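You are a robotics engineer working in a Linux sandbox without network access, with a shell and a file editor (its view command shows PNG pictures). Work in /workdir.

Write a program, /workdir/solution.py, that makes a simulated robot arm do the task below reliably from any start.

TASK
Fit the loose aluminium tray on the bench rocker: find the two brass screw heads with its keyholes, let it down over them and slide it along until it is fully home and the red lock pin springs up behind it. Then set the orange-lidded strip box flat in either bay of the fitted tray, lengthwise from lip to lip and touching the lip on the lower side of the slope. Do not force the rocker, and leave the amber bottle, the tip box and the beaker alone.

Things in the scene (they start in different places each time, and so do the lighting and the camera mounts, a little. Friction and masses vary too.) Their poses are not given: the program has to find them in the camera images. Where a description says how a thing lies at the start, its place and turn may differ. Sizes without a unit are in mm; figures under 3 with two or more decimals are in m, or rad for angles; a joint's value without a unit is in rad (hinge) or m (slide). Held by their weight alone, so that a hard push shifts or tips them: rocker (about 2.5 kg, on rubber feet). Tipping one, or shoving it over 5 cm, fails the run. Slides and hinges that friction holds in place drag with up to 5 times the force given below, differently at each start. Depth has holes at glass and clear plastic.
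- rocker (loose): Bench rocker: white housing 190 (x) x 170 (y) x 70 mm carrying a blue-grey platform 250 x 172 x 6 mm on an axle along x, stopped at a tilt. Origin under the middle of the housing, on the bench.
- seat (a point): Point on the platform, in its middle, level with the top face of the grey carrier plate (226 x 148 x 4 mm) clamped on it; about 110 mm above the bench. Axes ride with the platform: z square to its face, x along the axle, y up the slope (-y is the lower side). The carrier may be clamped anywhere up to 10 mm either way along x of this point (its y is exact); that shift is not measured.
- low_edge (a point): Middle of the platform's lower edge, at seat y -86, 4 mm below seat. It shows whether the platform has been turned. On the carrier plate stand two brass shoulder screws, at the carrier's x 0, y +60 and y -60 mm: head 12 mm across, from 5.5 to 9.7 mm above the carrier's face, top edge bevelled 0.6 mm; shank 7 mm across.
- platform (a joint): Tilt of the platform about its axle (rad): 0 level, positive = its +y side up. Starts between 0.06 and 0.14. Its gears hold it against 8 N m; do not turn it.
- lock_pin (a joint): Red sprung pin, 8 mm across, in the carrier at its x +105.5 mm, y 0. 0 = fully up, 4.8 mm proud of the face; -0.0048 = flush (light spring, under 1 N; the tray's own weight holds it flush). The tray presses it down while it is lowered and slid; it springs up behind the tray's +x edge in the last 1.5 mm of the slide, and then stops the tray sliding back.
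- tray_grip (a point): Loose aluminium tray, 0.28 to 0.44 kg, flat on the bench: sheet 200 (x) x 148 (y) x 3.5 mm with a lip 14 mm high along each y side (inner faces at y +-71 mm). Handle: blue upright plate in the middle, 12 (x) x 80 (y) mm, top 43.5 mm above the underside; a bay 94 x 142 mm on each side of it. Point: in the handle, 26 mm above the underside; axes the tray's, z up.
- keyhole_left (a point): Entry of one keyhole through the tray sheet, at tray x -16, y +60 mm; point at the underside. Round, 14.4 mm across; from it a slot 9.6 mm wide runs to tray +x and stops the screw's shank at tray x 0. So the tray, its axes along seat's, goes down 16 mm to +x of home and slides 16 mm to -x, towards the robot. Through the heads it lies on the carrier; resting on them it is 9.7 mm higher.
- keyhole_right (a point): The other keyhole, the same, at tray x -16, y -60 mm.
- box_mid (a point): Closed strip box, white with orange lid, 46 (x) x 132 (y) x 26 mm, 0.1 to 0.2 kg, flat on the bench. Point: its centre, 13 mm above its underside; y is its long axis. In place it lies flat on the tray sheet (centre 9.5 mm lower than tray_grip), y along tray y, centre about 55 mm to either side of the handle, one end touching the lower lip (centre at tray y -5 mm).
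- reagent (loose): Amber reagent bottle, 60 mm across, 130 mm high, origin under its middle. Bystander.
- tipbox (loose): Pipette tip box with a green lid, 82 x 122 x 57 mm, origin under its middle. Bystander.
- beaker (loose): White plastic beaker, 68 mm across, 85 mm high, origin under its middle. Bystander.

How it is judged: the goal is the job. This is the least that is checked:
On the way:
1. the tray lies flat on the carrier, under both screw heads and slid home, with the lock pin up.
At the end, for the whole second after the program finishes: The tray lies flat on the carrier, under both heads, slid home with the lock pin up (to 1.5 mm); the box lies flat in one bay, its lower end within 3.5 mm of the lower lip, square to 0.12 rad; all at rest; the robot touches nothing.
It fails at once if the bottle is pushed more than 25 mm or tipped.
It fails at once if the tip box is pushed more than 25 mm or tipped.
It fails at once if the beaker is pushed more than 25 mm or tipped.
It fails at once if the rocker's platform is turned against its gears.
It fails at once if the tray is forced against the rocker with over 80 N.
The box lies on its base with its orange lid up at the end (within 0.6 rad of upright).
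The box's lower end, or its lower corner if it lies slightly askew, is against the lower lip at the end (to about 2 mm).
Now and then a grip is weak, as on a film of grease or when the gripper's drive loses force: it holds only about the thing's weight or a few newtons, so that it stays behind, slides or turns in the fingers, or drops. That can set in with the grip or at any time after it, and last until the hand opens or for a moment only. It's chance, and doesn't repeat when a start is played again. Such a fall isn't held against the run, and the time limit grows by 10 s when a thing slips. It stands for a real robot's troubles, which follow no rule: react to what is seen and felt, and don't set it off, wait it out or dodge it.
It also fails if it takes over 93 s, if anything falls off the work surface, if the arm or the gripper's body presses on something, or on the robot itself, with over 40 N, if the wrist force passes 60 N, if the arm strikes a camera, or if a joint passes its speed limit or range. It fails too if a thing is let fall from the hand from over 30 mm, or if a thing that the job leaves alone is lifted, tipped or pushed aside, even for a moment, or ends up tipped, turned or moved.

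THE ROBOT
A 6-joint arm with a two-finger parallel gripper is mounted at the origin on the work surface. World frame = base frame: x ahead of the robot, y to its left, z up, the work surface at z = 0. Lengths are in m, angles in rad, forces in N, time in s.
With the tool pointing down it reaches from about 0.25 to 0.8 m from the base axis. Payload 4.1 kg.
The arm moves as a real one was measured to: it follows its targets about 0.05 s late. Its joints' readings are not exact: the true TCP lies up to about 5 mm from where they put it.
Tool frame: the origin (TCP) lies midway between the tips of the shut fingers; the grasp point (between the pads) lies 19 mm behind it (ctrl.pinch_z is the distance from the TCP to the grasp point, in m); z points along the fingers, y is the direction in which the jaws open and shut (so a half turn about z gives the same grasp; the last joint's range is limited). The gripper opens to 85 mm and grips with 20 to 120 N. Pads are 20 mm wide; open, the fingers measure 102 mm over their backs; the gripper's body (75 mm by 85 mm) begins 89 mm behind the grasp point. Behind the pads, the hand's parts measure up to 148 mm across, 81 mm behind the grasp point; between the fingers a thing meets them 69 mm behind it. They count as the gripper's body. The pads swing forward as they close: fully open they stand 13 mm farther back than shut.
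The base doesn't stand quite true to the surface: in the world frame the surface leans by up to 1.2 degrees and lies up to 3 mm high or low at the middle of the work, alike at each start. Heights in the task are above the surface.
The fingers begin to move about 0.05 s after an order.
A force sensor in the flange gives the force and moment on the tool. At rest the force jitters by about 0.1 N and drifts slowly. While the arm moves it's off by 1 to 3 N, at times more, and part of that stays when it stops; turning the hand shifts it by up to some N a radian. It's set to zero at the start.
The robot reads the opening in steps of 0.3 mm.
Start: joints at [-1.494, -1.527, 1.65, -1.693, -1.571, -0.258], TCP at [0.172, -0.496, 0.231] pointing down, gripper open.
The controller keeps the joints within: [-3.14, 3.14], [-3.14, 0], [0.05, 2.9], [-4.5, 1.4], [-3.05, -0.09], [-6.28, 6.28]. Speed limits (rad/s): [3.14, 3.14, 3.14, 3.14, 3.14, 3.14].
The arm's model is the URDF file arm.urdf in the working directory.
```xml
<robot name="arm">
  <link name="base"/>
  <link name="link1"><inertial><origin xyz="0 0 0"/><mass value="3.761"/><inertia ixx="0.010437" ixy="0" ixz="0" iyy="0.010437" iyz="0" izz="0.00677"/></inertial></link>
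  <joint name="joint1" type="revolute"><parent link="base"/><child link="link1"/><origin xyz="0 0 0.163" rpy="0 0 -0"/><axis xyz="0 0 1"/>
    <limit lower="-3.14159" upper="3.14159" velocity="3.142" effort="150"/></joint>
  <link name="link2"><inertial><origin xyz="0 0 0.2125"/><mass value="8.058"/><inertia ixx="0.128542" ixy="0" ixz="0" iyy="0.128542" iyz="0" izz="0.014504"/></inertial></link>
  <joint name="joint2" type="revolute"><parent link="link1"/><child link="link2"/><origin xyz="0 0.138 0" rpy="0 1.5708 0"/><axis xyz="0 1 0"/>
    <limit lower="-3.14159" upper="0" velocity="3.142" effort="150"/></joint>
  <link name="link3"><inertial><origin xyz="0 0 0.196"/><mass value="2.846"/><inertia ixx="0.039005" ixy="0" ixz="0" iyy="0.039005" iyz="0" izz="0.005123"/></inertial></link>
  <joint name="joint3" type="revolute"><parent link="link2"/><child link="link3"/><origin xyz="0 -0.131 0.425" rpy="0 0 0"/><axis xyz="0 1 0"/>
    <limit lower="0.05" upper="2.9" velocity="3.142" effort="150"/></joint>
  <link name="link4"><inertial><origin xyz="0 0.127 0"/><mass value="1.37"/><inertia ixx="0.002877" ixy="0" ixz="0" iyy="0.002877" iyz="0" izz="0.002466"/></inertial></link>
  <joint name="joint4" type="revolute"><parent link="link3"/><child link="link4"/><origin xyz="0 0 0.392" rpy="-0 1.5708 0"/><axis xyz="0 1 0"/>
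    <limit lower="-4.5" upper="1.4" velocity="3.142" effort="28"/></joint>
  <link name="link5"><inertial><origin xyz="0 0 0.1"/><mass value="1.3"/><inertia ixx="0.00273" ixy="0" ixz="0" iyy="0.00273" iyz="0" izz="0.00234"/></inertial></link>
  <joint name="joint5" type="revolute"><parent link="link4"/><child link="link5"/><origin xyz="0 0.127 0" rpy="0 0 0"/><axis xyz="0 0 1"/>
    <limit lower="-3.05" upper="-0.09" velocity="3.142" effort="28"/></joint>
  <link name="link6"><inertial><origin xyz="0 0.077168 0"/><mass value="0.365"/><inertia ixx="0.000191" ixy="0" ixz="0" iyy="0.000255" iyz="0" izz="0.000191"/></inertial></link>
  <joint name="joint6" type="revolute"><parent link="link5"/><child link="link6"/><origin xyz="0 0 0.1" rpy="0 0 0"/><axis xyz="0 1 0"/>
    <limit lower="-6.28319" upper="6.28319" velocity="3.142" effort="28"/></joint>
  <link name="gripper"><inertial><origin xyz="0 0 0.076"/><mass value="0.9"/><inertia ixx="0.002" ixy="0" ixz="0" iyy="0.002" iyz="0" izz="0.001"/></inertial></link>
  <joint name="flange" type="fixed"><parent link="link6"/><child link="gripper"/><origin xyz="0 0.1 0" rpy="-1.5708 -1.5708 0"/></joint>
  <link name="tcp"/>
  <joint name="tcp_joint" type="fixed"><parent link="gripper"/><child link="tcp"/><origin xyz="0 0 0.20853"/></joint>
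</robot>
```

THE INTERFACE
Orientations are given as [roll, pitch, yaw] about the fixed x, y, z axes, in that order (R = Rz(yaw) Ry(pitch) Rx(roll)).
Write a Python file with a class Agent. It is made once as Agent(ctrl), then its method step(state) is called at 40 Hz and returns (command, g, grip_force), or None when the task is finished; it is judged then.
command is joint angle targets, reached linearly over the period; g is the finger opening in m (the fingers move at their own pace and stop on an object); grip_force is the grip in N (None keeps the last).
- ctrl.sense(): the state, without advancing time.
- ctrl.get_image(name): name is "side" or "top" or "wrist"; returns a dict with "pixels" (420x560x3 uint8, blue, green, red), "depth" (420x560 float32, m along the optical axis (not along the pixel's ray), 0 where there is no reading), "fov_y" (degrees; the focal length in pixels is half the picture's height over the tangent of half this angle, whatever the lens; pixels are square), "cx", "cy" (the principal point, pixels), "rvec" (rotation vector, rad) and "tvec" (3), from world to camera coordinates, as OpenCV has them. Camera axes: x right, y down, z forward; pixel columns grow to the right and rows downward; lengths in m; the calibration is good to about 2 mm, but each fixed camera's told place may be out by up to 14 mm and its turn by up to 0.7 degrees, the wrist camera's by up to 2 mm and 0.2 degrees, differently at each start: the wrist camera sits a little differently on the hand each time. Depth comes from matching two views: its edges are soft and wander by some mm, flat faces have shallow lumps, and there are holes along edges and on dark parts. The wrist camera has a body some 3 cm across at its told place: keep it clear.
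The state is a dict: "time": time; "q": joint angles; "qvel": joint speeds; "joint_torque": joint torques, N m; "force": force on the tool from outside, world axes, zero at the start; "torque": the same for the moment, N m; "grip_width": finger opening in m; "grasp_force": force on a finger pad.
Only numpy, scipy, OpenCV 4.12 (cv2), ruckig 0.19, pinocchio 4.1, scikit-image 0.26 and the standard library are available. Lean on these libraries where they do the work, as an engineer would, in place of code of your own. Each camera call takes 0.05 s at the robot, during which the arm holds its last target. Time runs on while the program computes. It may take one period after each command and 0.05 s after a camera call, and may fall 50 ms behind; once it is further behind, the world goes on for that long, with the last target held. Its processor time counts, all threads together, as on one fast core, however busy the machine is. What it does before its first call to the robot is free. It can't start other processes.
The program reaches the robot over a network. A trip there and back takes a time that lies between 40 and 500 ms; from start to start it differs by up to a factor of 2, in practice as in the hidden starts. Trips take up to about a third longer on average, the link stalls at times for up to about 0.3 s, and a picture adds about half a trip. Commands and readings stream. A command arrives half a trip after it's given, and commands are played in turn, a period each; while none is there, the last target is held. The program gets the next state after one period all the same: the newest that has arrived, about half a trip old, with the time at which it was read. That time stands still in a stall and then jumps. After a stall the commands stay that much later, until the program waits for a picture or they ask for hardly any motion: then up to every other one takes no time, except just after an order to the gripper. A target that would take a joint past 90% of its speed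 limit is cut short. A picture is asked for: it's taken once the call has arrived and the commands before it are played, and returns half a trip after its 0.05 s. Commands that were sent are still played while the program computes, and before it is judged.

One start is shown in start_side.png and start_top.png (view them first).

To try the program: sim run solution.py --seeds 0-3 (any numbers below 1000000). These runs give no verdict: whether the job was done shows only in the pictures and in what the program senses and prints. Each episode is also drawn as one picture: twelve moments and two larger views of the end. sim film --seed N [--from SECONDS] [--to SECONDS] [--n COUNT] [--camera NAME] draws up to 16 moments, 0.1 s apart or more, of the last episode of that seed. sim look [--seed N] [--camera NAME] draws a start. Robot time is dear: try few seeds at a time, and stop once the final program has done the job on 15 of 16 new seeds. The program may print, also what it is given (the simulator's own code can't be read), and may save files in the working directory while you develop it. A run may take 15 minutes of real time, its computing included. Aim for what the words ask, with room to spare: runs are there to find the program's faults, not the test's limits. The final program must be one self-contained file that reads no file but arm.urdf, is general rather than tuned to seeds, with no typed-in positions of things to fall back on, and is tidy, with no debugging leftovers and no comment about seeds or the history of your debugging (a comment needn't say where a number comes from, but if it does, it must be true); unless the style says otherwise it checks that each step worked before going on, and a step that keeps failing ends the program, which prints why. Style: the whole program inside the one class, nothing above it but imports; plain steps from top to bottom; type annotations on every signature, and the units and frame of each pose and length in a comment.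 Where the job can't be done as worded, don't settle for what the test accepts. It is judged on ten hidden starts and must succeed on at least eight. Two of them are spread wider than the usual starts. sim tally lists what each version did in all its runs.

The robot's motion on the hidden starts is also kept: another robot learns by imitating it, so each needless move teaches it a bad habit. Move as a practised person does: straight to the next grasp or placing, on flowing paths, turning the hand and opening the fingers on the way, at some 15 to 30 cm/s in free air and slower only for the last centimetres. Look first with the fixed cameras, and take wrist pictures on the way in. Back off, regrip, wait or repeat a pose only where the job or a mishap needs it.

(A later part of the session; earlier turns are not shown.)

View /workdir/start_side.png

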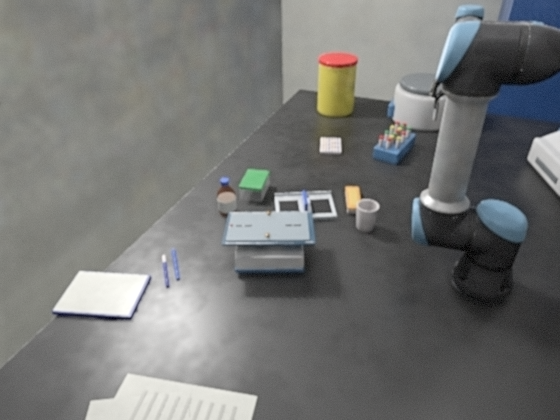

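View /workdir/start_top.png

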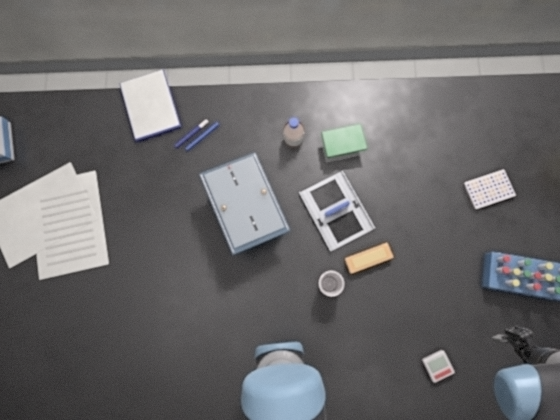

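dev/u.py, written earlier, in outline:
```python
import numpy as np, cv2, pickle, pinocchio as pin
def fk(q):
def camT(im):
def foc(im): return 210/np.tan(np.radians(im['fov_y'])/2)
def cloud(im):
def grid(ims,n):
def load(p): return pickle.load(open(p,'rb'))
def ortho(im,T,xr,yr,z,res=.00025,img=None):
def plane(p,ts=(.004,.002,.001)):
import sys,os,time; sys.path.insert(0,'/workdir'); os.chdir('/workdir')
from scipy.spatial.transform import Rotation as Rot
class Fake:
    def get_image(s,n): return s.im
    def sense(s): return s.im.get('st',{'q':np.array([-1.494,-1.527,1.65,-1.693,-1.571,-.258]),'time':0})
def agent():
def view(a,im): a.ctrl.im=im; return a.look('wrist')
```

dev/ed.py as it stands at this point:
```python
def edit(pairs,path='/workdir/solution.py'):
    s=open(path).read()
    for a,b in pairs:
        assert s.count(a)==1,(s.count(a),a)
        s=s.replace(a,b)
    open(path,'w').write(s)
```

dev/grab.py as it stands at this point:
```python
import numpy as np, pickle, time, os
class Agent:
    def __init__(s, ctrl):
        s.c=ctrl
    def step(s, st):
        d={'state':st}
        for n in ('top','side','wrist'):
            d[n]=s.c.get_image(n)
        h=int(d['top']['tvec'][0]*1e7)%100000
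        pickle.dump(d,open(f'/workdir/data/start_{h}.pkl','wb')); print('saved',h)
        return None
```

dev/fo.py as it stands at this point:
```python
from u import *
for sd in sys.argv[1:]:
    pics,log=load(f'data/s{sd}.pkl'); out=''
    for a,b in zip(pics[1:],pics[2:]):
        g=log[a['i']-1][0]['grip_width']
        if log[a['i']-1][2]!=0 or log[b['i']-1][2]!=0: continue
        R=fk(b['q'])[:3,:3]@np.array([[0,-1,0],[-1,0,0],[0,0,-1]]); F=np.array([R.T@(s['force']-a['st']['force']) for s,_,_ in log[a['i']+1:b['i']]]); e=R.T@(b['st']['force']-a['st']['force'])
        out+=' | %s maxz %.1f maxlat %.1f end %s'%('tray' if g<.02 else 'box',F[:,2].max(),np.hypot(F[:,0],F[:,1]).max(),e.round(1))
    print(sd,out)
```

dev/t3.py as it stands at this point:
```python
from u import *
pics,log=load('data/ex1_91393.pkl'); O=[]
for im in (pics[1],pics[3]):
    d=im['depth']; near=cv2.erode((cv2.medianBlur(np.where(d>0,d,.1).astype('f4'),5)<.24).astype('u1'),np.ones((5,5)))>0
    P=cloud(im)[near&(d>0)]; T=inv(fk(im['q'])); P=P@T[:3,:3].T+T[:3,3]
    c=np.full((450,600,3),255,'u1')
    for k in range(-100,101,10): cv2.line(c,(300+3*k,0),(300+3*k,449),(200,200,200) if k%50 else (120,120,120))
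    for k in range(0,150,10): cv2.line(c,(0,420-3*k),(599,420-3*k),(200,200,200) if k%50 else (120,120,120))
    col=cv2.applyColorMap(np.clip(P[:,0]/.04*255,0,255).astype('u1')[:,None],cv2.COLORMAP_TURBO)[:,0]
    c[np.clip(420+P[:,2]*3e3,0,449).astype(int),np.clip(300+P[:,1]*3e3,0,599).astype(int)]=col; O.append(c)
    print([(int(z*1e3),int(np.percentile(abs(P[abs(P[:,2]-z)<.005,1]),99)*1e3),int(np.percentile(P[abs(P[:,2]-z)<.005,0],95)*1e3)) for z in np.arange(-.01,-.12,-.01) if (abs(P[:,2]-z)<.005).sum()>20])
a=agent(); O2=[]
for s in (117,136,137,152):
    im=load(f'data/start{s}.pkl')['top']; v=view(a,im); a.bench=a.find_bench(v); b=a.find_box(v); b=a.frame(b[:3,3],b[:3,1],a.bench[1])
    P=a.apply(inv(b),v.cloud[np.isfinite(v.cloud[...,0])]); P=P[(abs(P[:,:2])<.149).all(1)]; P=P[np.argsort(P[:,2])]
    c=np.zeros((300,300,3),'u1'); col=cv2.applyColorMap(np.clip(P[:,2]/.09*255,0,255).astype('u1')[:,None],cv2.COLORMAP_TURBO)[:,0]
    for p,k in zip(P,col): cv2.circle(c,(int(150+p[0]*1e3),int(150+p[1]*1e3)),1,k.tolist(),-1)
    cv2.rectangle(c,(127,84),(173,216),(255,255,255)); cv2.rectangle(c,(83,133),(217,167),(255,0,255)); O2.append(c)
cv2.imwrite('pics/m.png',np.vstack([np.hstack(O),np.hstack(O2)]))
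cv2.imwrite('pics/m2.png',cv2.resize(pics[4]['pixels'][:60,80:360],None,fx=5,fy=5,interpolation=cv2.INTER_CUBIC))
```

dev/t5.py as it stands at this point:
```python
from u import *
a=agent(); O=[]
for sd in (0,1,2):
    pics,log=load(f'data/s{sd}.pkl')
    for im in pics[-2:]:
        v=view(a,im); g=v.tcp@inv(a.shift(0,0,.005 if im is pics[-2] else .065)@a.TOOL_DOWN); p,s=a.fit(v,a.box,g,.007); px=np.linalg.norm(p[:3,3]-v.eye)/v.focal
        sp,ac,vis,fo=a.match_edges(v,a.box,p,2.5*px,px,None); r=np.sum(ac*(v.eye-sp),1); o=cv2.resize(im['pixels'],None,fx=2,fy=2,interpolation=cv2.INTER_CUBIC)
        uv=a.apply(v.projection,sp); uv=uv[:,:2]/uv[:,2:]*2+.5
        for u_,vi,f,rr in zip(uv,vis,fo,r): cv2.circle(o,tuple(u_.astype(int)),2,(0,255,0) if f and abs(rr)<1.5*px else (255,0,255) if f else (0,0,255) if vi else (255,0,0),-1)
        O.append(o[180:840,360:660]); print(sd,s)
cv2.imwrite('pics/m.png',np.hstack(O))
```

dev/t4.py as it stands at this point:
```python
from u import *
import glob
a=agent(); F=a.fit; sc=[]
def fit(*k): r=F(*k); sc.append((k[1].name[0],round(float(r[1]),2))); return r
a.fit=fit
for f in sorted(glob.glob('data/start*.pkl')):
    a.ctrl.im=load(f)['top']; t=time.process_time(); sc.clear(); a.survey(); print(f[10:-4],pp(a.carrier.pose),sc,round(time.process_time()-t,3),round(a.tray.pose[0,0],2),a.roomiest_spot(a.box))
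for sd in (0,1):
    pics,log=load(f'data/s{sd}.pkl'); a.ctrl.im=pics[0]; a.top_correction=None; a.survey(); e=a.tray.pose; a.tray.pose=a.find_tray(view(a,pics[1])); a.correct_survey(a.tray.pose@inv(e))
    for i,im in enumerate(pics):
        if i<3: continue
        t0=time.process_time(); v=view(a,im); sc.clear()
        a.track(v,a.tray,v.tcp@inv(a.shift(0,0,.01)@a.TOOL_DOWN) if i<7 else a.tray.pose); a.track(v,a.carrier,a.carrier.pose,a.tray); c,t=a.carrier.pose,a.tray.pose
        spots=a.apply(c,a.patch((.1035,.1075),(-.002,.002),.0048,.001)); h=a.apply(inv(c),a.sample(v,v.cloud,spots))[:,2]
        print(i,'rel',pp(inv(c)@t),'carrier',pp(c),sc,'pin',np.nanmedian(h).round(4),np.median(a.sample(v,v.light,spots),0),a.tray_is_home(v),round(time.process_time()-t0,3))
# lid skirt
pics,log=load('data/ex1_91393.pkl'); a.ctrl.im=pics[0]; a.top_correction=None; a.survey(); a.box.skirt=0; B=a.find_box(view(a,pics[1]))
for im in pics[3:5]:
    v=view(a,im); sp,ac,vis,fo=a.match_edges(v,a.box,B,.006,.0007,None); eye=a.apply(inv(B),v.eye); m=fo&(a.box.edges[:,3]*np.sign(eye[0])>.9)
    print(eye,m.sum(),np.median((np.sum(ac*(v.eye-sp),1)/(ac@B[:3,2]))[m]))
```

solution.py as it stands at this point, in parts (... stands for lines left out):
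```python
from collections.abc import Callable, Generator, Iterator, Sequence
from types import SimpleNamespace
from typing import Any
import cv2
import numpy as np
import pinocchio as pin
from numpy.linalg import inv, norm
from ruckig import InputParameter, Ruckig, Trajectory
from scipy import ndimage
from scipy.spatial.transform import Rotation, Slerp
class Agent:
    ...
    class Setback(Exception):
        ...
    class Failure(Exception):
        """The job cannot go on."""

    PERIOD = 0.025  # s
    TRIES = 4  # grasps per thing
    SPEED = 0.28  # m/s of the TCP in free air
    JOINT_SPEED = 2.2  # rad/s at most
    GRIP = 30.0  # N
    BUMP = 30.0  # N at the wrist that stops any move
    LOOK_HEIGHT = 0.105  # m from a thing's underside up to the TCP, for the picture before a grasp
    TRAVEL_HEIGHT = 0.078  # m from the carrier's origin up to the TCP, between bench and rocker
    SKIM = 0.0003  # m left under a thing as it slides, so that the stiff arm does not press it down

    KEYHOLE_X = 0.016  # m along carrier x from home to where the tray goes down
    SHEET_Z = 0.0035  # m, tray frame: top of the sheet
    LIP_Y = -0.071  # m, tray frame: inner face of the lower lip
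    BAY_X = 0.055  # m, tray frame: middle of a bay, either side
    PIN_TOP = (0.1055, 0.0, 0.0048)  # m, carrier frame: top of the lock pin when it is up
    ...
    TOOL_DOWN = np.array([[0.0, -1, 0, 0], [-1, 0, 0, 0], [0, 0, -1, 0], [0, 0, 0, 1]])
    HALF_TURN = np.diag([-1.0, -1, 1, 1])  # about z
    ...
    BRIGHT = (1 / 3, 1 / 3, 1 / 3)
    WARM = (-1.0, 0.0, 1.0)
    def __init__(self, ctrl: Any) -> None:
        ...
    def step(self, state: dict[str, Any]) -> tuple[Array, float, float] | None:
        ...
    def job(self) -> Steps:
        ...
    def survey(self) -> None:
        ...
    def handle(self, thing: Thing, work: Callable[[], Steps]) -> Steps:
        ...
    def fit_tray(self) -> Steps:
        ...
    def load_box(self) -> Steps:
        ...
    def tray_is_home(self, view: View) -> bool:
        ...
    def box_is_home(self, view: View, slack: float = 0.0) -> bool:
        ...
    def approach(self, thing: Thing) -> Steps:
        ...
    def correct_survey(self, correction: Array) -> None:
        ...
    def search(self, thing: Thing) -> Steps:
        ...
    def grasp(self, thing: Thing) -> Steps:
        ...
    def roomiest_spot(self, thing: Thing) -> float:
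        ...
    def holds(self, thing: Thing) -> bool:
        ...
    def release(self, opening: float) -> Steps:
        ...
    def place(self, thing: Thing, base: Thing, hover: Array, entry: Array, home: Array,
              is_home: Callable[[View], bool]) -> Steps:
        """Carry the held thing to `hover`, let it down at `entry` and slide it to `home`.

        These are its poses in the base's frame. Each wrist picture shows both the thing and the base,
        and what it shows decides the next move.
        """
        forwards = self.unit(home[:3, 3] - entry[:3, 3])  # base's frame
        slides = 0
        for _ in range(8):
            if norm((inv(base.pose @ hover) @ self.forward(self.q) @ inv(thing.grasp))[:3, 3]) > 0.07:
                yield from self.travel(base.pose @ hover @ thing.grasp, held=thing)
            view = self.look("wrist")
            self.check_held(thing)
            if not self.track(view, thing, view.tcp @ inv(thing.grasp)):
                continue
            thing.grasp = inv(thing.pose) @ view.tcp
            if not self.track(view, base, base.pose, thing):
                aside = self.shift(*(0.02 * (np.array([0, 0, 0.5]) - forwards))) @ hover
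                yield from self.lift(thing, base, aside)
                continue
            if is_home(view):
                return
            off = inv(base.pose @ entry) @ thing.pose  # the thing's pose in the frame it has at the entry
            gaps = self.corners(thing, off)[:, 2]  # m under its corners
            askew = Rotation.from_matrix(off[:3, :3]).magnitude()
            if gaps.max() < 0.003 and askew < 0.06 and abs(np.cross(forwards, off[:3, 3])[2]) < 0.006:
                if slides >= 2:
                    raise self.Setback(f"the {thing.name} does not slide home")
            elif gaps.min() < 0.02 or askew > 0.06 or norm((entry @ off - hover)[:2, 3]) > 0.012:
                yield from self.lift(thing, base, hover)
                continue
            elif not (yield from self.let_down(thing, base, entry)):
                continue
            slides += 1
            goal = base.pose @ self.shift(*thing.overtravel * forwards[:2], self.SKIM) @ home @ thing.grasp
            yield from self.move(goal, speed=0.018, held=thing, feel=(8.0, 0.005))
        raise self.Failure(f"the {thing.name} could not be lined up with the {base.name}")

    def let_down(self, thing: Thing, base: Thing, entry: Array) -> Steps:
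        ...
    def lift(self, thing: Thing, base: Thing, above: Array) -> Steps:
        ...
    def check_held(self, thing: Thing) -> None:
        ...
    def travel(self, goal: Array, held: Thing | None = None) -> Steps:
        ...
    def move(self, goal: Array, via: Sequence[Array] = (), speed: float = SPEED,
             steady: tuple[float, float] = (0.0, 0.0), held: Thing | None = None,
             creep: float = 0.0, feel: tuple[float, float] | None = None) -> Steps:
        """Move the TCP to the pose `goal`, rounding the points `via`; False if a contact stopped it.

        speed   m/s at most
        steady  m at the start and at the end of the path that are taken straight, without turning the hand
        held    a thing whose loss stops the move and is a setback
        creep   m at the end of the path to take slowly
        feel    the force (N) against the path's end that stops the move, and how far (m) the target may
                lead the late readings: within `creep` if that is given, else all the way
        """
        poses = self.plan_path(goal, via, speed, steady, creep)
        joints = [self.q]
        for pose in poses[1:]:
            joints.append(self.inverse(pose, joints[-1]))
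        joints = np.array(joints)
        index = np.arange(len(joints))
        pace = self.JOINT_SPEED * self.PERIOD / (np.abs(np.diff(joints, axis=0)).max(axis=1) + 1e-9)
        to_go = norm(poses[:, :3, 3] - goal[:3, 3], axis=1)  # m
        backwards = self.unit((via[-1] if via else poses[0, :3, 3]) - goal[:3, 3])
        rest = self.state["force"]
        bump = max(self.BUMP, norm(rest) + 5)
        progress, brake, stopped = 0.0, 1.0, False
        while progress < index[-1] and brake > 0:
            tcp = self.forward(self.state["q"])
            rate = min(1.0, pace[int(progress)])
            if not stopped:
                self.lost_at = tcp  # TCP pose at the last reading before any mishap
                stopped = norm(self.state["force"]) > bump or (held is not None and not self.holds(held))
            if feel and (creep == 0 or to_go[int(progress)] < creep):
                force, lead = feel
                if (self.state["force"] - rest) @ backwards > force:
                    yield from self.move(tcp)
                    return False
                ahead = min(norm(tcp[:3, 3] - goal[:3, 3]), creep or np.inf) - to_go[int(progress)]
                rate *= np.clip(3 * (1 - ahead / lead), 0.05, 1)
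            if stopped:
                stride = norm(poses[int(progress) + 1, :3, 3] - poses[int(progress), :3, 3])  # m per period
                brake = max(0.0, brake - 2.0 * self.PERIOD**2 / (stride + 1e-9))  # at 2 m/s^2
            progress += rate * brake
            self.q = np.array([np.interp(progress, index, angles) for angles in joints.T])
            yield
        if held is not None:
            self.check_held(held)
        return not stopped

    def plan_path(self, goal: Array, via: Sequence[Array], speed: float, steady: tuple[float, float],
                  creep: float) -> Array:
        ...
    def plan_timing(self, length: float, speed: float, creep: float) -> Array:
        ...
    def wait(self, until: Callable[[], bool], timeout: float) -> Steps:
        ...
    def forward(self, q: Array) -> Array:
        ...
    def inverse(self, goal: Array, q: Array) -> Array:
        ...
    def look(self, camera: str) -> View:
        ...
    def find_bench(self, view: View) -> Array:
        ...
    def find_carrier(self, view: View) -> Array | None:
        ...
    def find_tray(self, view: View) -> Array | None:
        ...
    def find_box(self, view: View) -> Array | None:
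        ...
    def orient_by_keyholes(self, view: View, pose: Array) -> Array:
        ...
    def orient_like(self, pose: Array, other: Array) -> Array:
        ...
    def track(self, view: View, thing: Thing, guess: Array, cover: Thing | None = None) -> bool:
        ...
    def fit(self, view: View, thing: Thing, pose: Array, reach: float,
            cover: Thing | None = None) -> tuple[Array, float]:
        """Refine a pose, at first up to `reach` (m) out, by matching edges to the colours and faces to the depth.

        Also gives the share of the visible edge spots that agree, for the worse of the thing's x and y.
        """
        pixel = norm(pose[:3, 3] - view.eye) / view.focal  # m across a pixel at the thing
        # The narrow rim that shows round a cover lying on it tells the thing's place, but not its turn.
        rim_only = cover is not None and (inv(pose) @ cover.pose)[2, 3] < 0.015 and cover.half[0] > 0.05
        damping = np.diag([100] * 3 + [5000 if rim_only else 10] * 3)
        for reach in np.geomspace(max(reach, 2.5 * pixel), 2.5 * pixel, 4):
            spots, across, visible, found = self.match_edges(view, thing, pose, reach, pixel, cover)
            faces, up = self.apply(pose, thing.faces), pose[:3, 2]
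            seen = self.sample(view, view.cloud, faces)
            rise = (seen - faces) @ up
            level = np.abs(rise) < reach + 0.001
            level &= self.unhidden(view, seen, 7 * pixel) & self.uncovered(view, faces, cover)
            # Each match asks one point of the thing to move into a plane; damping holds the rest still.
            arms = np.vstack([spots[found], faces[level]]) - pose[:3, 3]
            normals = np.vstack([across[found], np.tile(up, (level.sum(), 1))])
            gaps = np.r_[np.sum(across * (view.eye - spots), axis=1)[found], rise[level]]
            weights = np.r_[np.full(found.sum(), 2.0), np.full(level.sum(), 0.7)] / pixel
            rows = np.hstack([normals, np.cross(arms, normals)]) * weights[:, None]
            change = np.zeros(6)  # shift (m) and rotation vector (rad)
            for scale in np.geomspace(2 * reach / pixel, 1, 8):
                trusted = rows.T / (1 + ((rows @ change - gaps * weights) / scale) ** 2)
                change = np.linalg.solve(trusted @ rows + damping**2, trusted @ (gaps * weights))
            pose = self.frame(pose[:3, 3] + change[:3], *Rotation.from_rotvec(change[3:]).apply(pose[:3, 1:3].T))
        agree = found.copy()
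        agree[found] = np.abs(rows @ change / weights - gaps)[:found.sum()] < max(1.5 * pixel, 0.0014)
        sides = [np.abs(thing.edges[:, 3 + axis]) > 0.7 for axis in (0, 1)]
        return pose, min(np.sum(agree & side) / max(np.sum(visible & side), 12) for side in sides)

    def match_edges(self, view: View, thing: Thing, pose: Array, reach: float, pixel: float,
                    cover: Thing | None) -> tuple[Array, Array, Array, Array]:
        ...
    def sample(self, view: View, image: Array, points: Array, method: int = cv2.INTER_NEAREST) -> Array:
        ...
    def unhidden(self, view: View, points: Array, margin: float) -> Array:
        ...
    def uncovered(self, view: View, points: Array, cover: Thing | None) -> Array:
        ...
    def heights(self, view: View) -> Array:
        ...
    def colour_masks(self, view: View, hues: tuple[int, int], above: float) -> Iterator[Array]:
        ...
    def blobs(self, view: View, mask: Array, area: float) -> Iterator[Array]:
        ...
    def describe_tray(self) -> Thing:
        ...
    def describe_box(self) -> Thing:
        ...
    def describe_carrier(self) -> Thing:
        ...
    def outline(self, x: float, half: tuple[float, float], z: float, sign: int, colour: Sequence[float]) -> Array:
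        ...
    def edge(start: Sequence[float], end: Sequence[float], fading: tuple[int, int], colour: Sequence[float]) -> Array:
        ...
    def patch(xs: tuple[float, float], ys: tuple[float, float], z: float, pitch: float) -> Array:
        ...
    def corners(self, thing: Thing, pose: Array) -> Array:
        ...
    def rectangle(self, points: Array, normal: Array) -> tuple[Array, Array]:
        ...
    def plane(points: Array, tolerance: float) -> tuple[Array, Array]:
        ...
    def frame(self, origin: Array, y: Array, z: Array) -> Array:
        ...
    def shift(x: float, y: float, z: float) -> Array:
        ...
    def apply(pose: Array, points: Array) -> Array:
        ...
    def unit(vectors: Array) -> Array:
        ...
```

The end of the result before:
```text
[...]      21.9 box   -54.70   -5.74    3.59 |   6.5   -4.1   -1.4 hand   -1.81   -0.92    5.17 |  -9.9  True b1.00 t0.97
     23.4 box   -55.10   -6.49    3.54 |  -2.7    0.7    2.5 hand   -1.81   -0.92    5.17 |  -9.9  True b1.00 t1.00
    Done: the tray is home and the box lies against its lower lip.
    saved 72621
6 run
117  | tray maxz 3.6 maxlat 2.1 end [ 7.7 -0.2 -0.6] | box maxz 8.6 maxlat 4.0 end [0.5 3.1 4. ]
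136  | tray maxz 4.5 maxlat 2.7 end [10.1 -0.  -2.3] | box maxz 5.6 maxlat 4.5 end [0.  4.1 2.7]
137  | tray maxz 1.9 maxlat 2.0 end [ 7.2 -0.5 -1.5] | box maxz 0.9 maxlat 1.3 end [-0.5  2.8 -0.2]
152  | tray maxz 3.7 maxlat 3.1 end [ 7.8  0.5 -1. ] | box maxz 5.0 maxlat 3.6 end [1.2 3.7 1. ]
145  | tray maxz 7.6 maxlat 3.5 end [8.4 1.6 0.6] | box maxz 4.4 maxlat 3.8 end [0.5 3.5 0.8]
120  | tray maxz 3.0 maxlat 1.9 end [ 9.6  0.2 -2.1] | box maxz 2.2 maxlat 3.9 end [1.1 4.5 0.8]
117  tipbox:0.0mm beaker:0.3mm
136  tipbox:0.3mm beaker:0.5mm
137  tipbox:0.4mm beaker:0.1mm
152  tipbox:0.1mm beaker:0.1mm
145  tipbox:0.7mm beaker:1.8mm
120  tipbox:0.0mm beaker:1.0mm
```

```bash
cd /workdir/dev; cat > sp.py <<'E'
from u import *
O=[]
for sd in sys.argv[1:]:
    pics,log=load(f'data/s{sd}.pkl'); t=np.array([s['time'] for s,_,_ in log]); P=np.array([fk(s['q'])[:3,3] for s,_,_ in log]); k=np.r_[True,np.diff(t)>0]; t,P=t[k],P[k]; F=np.array([np.linalg.norm(s['force']) for s,_,_ in log])[k]
    v=np.linalg.norm(P[2:]-P[:-2],axis=1)/(t[2:]-t[:-2]); c=np.full((220,1500,3),255,'u1')
    for y in (.1,.2,.3): cv2.line(c,(0,int(210-y*600)),(1500,int(210-y*600)),(210,210,210))
    for x in range(0,30): cv2.line(c,(x*55,0),(x*55,220),(230,230,230))
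    for p in pics[:-1]: cv2.line(c,(int(p['st']['time']*55),0),(int(p['st']['time']*55),220),(0,180,0))
    for tt,y,col in ((t[1:-1],v,(0,0,0)),(t,P[:,2],(255,0,0)),(t,F/100,(0,0,255))): cv2.polylines(c,[np.c_[tt*55,210-y*600].astype('i4')],False,col,1,cv2.LINE_AA)
    cv2.putText(c,sd,(5,15),0,.5,0); O.append(c)
cv2.imwrite('pics/m2.png',np.vstack(O))
E
python sp.py 145 120 152 136; python - <<'E'
from u import *
a=agent(); O=[]
for sd in (145,120):
    pics,log=load(f'data/s{sd}.pkl'); v=view(a,pics[0]); a.bench=a.find_bench(v); h=a.heights(v); r,c=np.where((h>.06)&(h<.1)&(v.cloud[...,0]<.5)&(v.cloud[...,1]<-.05)&(v.cloud[...,1]>-.4)); r,c=int(np.median(r)),int(np.median(c))
    A,B=(p['pixels'][r-25:r+25,c-25:c+25] for p in (pics[0],pics[-1])); M=A.copy(); M[...,2]=B[...,2]
    O+=[cv2.resize(x,None,fx=8,fy=8,interpolation=cv2.INTER_CUBIC) for x in (A,B,M)]
    B=[a.orient_like(a.find_box(v),np.eye(4))]; bk=v.cloud[r-15:r+15,c-15:c+15][h[r-15:r+15,c-15:c+15]>.05]
    print(sd,'min TCP distance to beaker', min(np.linalg.norm(bk-fk(s['q'])[:3,3],axis=1).min() for s,_,_ in log))
cv2.imwrite('pics/m.png',grid(O,3))
E
```

View /workdir/pics/m.png

View /workdir/pics/m2.png

```text
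145 min TCP distance to beaker 0.10767183719749068
120 min TCP distance to beaker 0.12143134478564431
```

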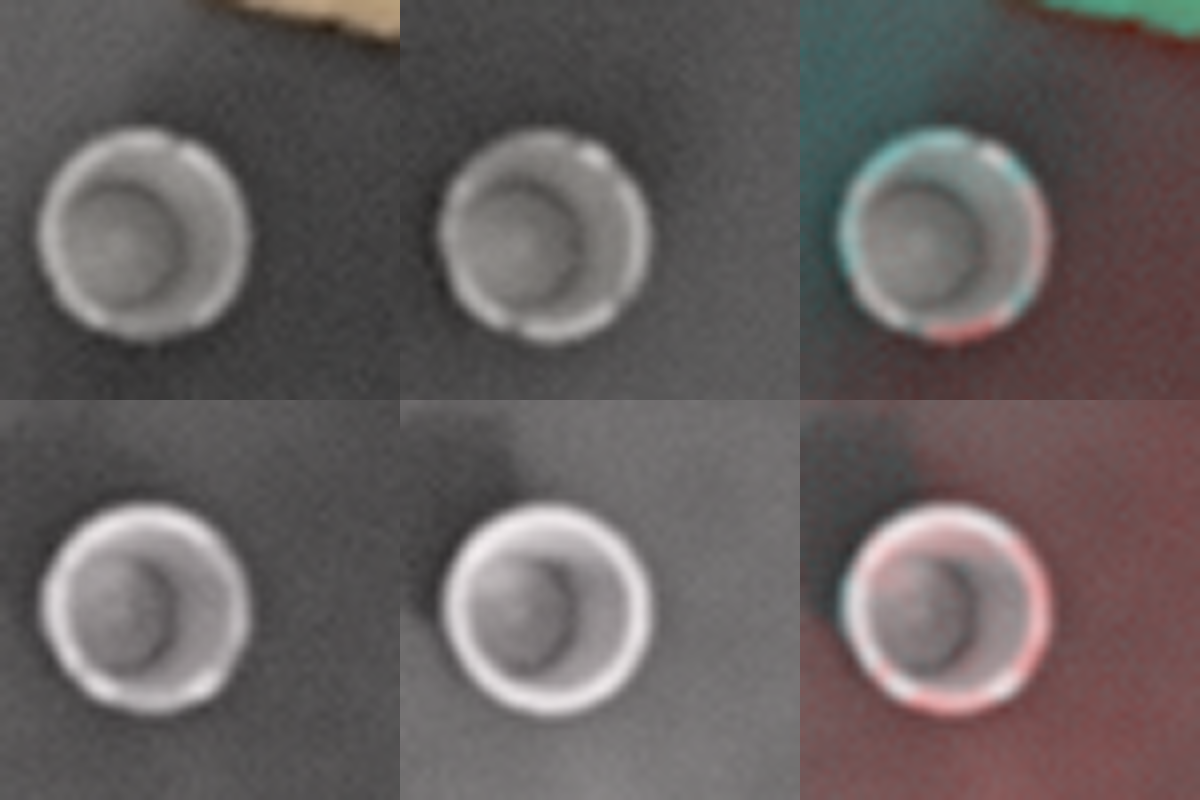

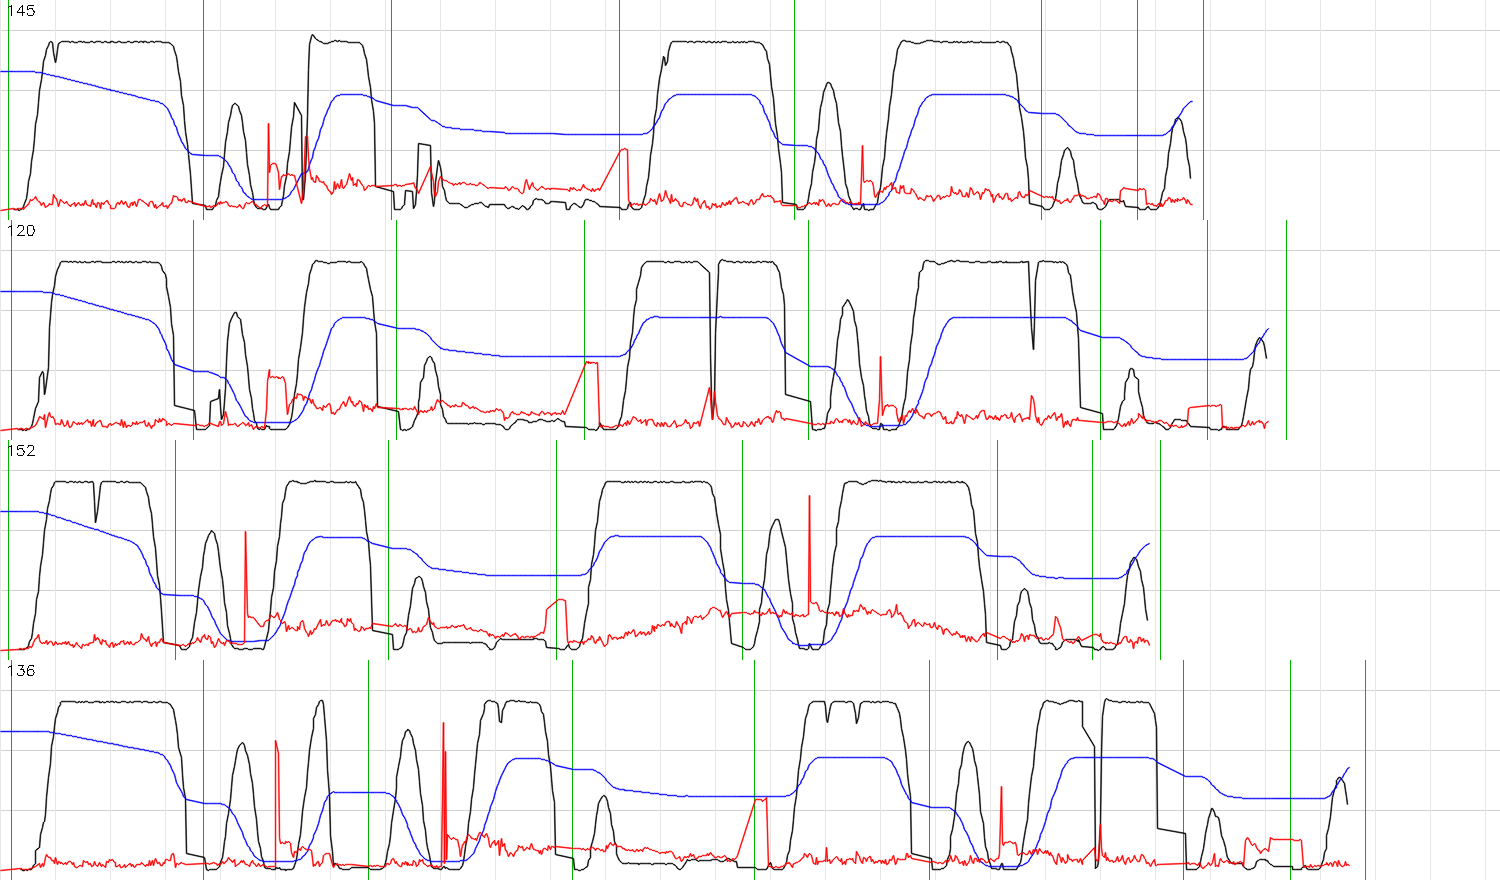

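```bash
cd /workdir/dev; python - <<'E'
from ed import edit
s=open('/workdir/solution.py').read()
def between(a,b): i=s.index(a); return s[i:s.index(b,i)]
edit([
(between("        # The narrow rim that shows","        for reach in np.geomspace("),'''        # What shows round a cover that lies on the thing tells too little of its tilt, so that is kept.
        covered = cover is not None and (inv(pose) @ cover.pose)[2, 3] < 0.015
        damping = np.diag([100, 100, 100, 5000, 5000, 10] if covered else [100, 100, 100, 10, 10, 10])
'''),
("        for _ in range(8):\n","        for _ in range(10):\n"),
("hover @ thing.grasp, held=thing)\n            view","hover @ thing.grasp, held=thing)\n                continue\n            view"),
("    BUMP = 30.0  # N at the wrist that stops any move","    BUMP = 28.0  # N at the wrist that stops any move if it lasts over two readings"),
("        progress, brake, stopped = 0.0, 1.0, False\n","        progress, brake, pressed, stopped = 0.0, 1.0, 0, False\n"),
('''                stopped = norm(self.state["force"]) > bump or (held''','''                pressed = pressed + 1 if norm(self.state["force"]) > bump else 0
                stopped = pressed > 2 or (held'''),
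])
E
cd ..; for s in 147 121 114 105 139 159; do h=$(sim run dev/grab.py --seeds $s | awk '/saved/{print $2}'); mv data/start_$h.pkl data/start$s.pkl; done; cd dev
cat > stress.py <<'E'
from u import *
import glob
a=agent(); rng=np.random.default_rng(0)
V=dict(plain=(1,(1,1,1),0),dark=(.4,(1,1,1),3),bright=(1.35,(1,1,1),0),warm=(1,(.85,1,1.12),2),cool=(1,(1.12,1,.88),2),noisy=(.7,(1,1,1),6))
def mod(im,k):
    g,c,n=V[k]; d=dict(im); d['pixels']=np.clip(im['pixels']*g*np.array(c)+rng.normal(0,n+1e-9,im['pixels'].shape),0,255).astype('u1'); return d
def diff(A,B): D=inv(A)@B; return np.linalg.norm(D[:3,3])*1e3,Rot.from_matrix(D[:3,:3]).magnitude()*1e3
tops={f:load(f)['top'] for f in glob.glob('data/start*.pkl')}; runs={f:load(f)[0] for f in glob.glob('data/s[0-9]*.pkl')}; tops.update({f:p[0] for f,p in runs.items()})
W={k:np.zeros((3,2)) for k in V}
for f,im in tops.items():
    for k in V:
        a.ctrl.im=mod(im,k); a.top_correction=None
        try: a.survey()
        except a.Failure as e: print(f,k,e); continue
        r=[t.pose for t in (a.carrier,a.tray,a.box)]
        if k=='plain':
            ref=r
            if a.tray.pose[0,0]<.5 or a.carrier.pose[0,0]<.5: print('odd',f)
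        r[2]=a.orient_like(r[2],ref[2]); W[k]=np.maximum(W[k],[diff(x,y) for x,y in zip(ref,r)])
print(len(tops),'top'); [print(k,w.round(1).ravel()) for k,w in W.items()]
W={k:np.zeros((4,2)) for k in V}; n=0
for f,pics in runs.items():
    w=[p for p in pics if p['name']=='wrist']
    if len(w)!=7 or f in('data/s0.pkl','data/s2.pkl'): continue
    n+=1
    for k in V:
        try:
            a.ctrl.im=pics[0]; a.top_correction=None; a.survey(); look=lambda i: view(a,mod(w[i],k))
            t=a.orient_like(a.find_tray(look(0)),a.tray.pose); a.correct_survey(t@inv(a.tray.pose)); r=[]
            for i in (1,2):
                v=look(i); assert a.track(v,a.tray,v.tcp@inv(a.shift(0,0,.012)@a.TOOL_DOWN)) and a.track(v,a.carrier,a.carrier.pose,a.tray); r.append(inv(a.carrier.pose)@a.tray.pose)
            assert a.tray_is_home(v); b=a.find_box(look(3)); assert b is not None
            for i in (4,5,6):
                v=look(i); assert a.track(v,a.box,v.tcp@inv(a.shift(0,0,.005)@a.TOOL_DOWN) if i<6 else a.box.pose) and a.track(v,a.tray,a.tray.pose,a.box)
                if i!=5: r.append(inv(a.tray.pose)@a.box.pose)
                if i>4: assert a.box_is_home(v,.0005*(i-5)),pp(inv(a.tray.pose)@a.box.pose)
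        except Exception as e:
            import traceback; print(f,k,repr(e),traceback.extract_tb(e.__traceback__)[0].lineno); continue
        if k=='plain': ref=r
        W[k]=np.maximum(W[k],[diff(x,y) for x,y in zip(ref,r)])
print(n,'wrist'); [print(k,w.round(1).ravel()) for k,w in W.items()]
E
OMP_NUM_THREADS=1 python stress.py
```

```text
data/start2.pkl cool the top camera does not show the box
data/start139.pkl warm the top camera does not show the tray
data/start139.pkl cool the top camera does not show the box
data/start105.pkl warm the top camera does not show the tray
data/start105.pkl cool the top camera does not show the box
data/start145.pkl warm the top camera does not show the tray
data/start145.pkl cool the top camera does not show the box
data/start159.pkl warm the top camera does not show the tray
data/start147.pkl bright the top camera does not show the box
data/start147.pkl warm the top camera does not show the tray
data/start147.pkl cool the top camera does not show the box
data/start121.pkl warm the top camera does not show the tray
data/start121.pkl cool the top camera does not show the box
data/start3.pkl warm the top camera does not show the tray
data/start3.pkl cool the top camera does not show the box
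data/start152.pkl warm the top camera does not show the tray
data/start152.pkl cool the top camera does not show the box
data/start6.pkl warm the top camera does not show the tray
data/start6.pkl cool the top camera does not show the box
data/start137.pkl warm the top camera does not show the tray
data/start137.pkl cool the top camera does not show the box
data/start120.pkl cool the top camera does not show the box
data/start1.pkl warm the top camera does not show the tray
data/start1.pkl cool the top camera does not show the box
data/start7.pkl cool the top camera does not show the box
data/start4.pkl warm the top camera does not show the tray
data/start4.pkl cool the top camera does not show the box
data/start117.pkl cool the top camera does not show the box
data/start136.pkl cool the top camera does not show the box
data/start5.pkl cool the top camera does not show the box
data/start0.pkl warm the top camera does not show the tray
data/start0.pkl cool the top camera does not show the box
data/s5.pkl cool the top camera does not show the box
data/s14.pkl warm the top camera does not show the tray
data/s14.pkl cool the top camera does not show the box
data/s6.pkl warm the top camera does not show the tray
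data/s6.pkl cool the top camera does not show the box
data/s137.pkl warm the top camera does not show the tray
data/s137.pkl cool the top camera does not show the box
data/s117.pkl cool the top camera does not show the box
data/s12.pkl warm the top camera does not show the tray
data/s12.pkl cool the top camera does not show the box
data/s10.pkl warm the top camera does not show the tray
data/s10.pkl cool the top camera does not show the box
data/s13.pkl warm the top camera does not show the tray
data/s13.pkl cool the top camera does not show the box
data/s145.pkl warm the top camera does not show the tray
data/s145.pkl cool the top camera does not show the box
data/s3.pkl warm the top camera does not show the tray
data/s3.pkl cool the top camera does not show the box
data/s1.pkl warm the top camera does not show the tray
data/s1.pkl cool the top camera does not show the box
data/s11.pkl warm the top camera does not show the tray
data/s136.pkl cool the top camera does not show the box
data/s0.pkl warm the top camera does not show the tray
data/s0.pkl cool the top camera does not show the box
data/s152.pkl warm the top camera does not show the tray
data/s152.pkl cool the top camera does not show the box
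data/s4.pkl warm the top camera does not show the tray
data/s4.pkl cool the top camera does not show the box
data/s2.pkl warm the top camera does not show the tray
data/s120.pkl cool the top camera does not show the box
38 top
plain [0. 0. 0. 0. 0. 0.]
dark [ 0.3  2.5  0.1  0.9  1.2 19.7]
bright [0.4 2.1 1.  3.1 2.5 6.1]
warm [  0.3   0.9   0.    0.4 596.3 954.2]
cool [ 0.3  1.7  0.   0.1  3.2 18.4]
noisy [ 0.3  2.5  0.1  1.4  1.5 12.7]
data/s3.pkl bright AssertionError() 32
data/s3.pkl cool AssertionError() 32
8 wrist
plain [0. 0. 0. 0. 0. 0. 0. 0.]
dark [ 0.1  0.9  0.   1.1 11.7  8.6  1.1  5. ]
bright [ 0.3  3.7  0.2  2.1  4.6  9.8  6.8 13.1]
warm [0.  0.4 0.  0.3 7.8 7.3 6.7 4.5]
cool [ 0.   0.4  0.   0.5 13.5  9.2 16.  14.5]
noisy [ 0.1  0.7  0.1  0.8  4.5 12.5  1.3  8.3]
```

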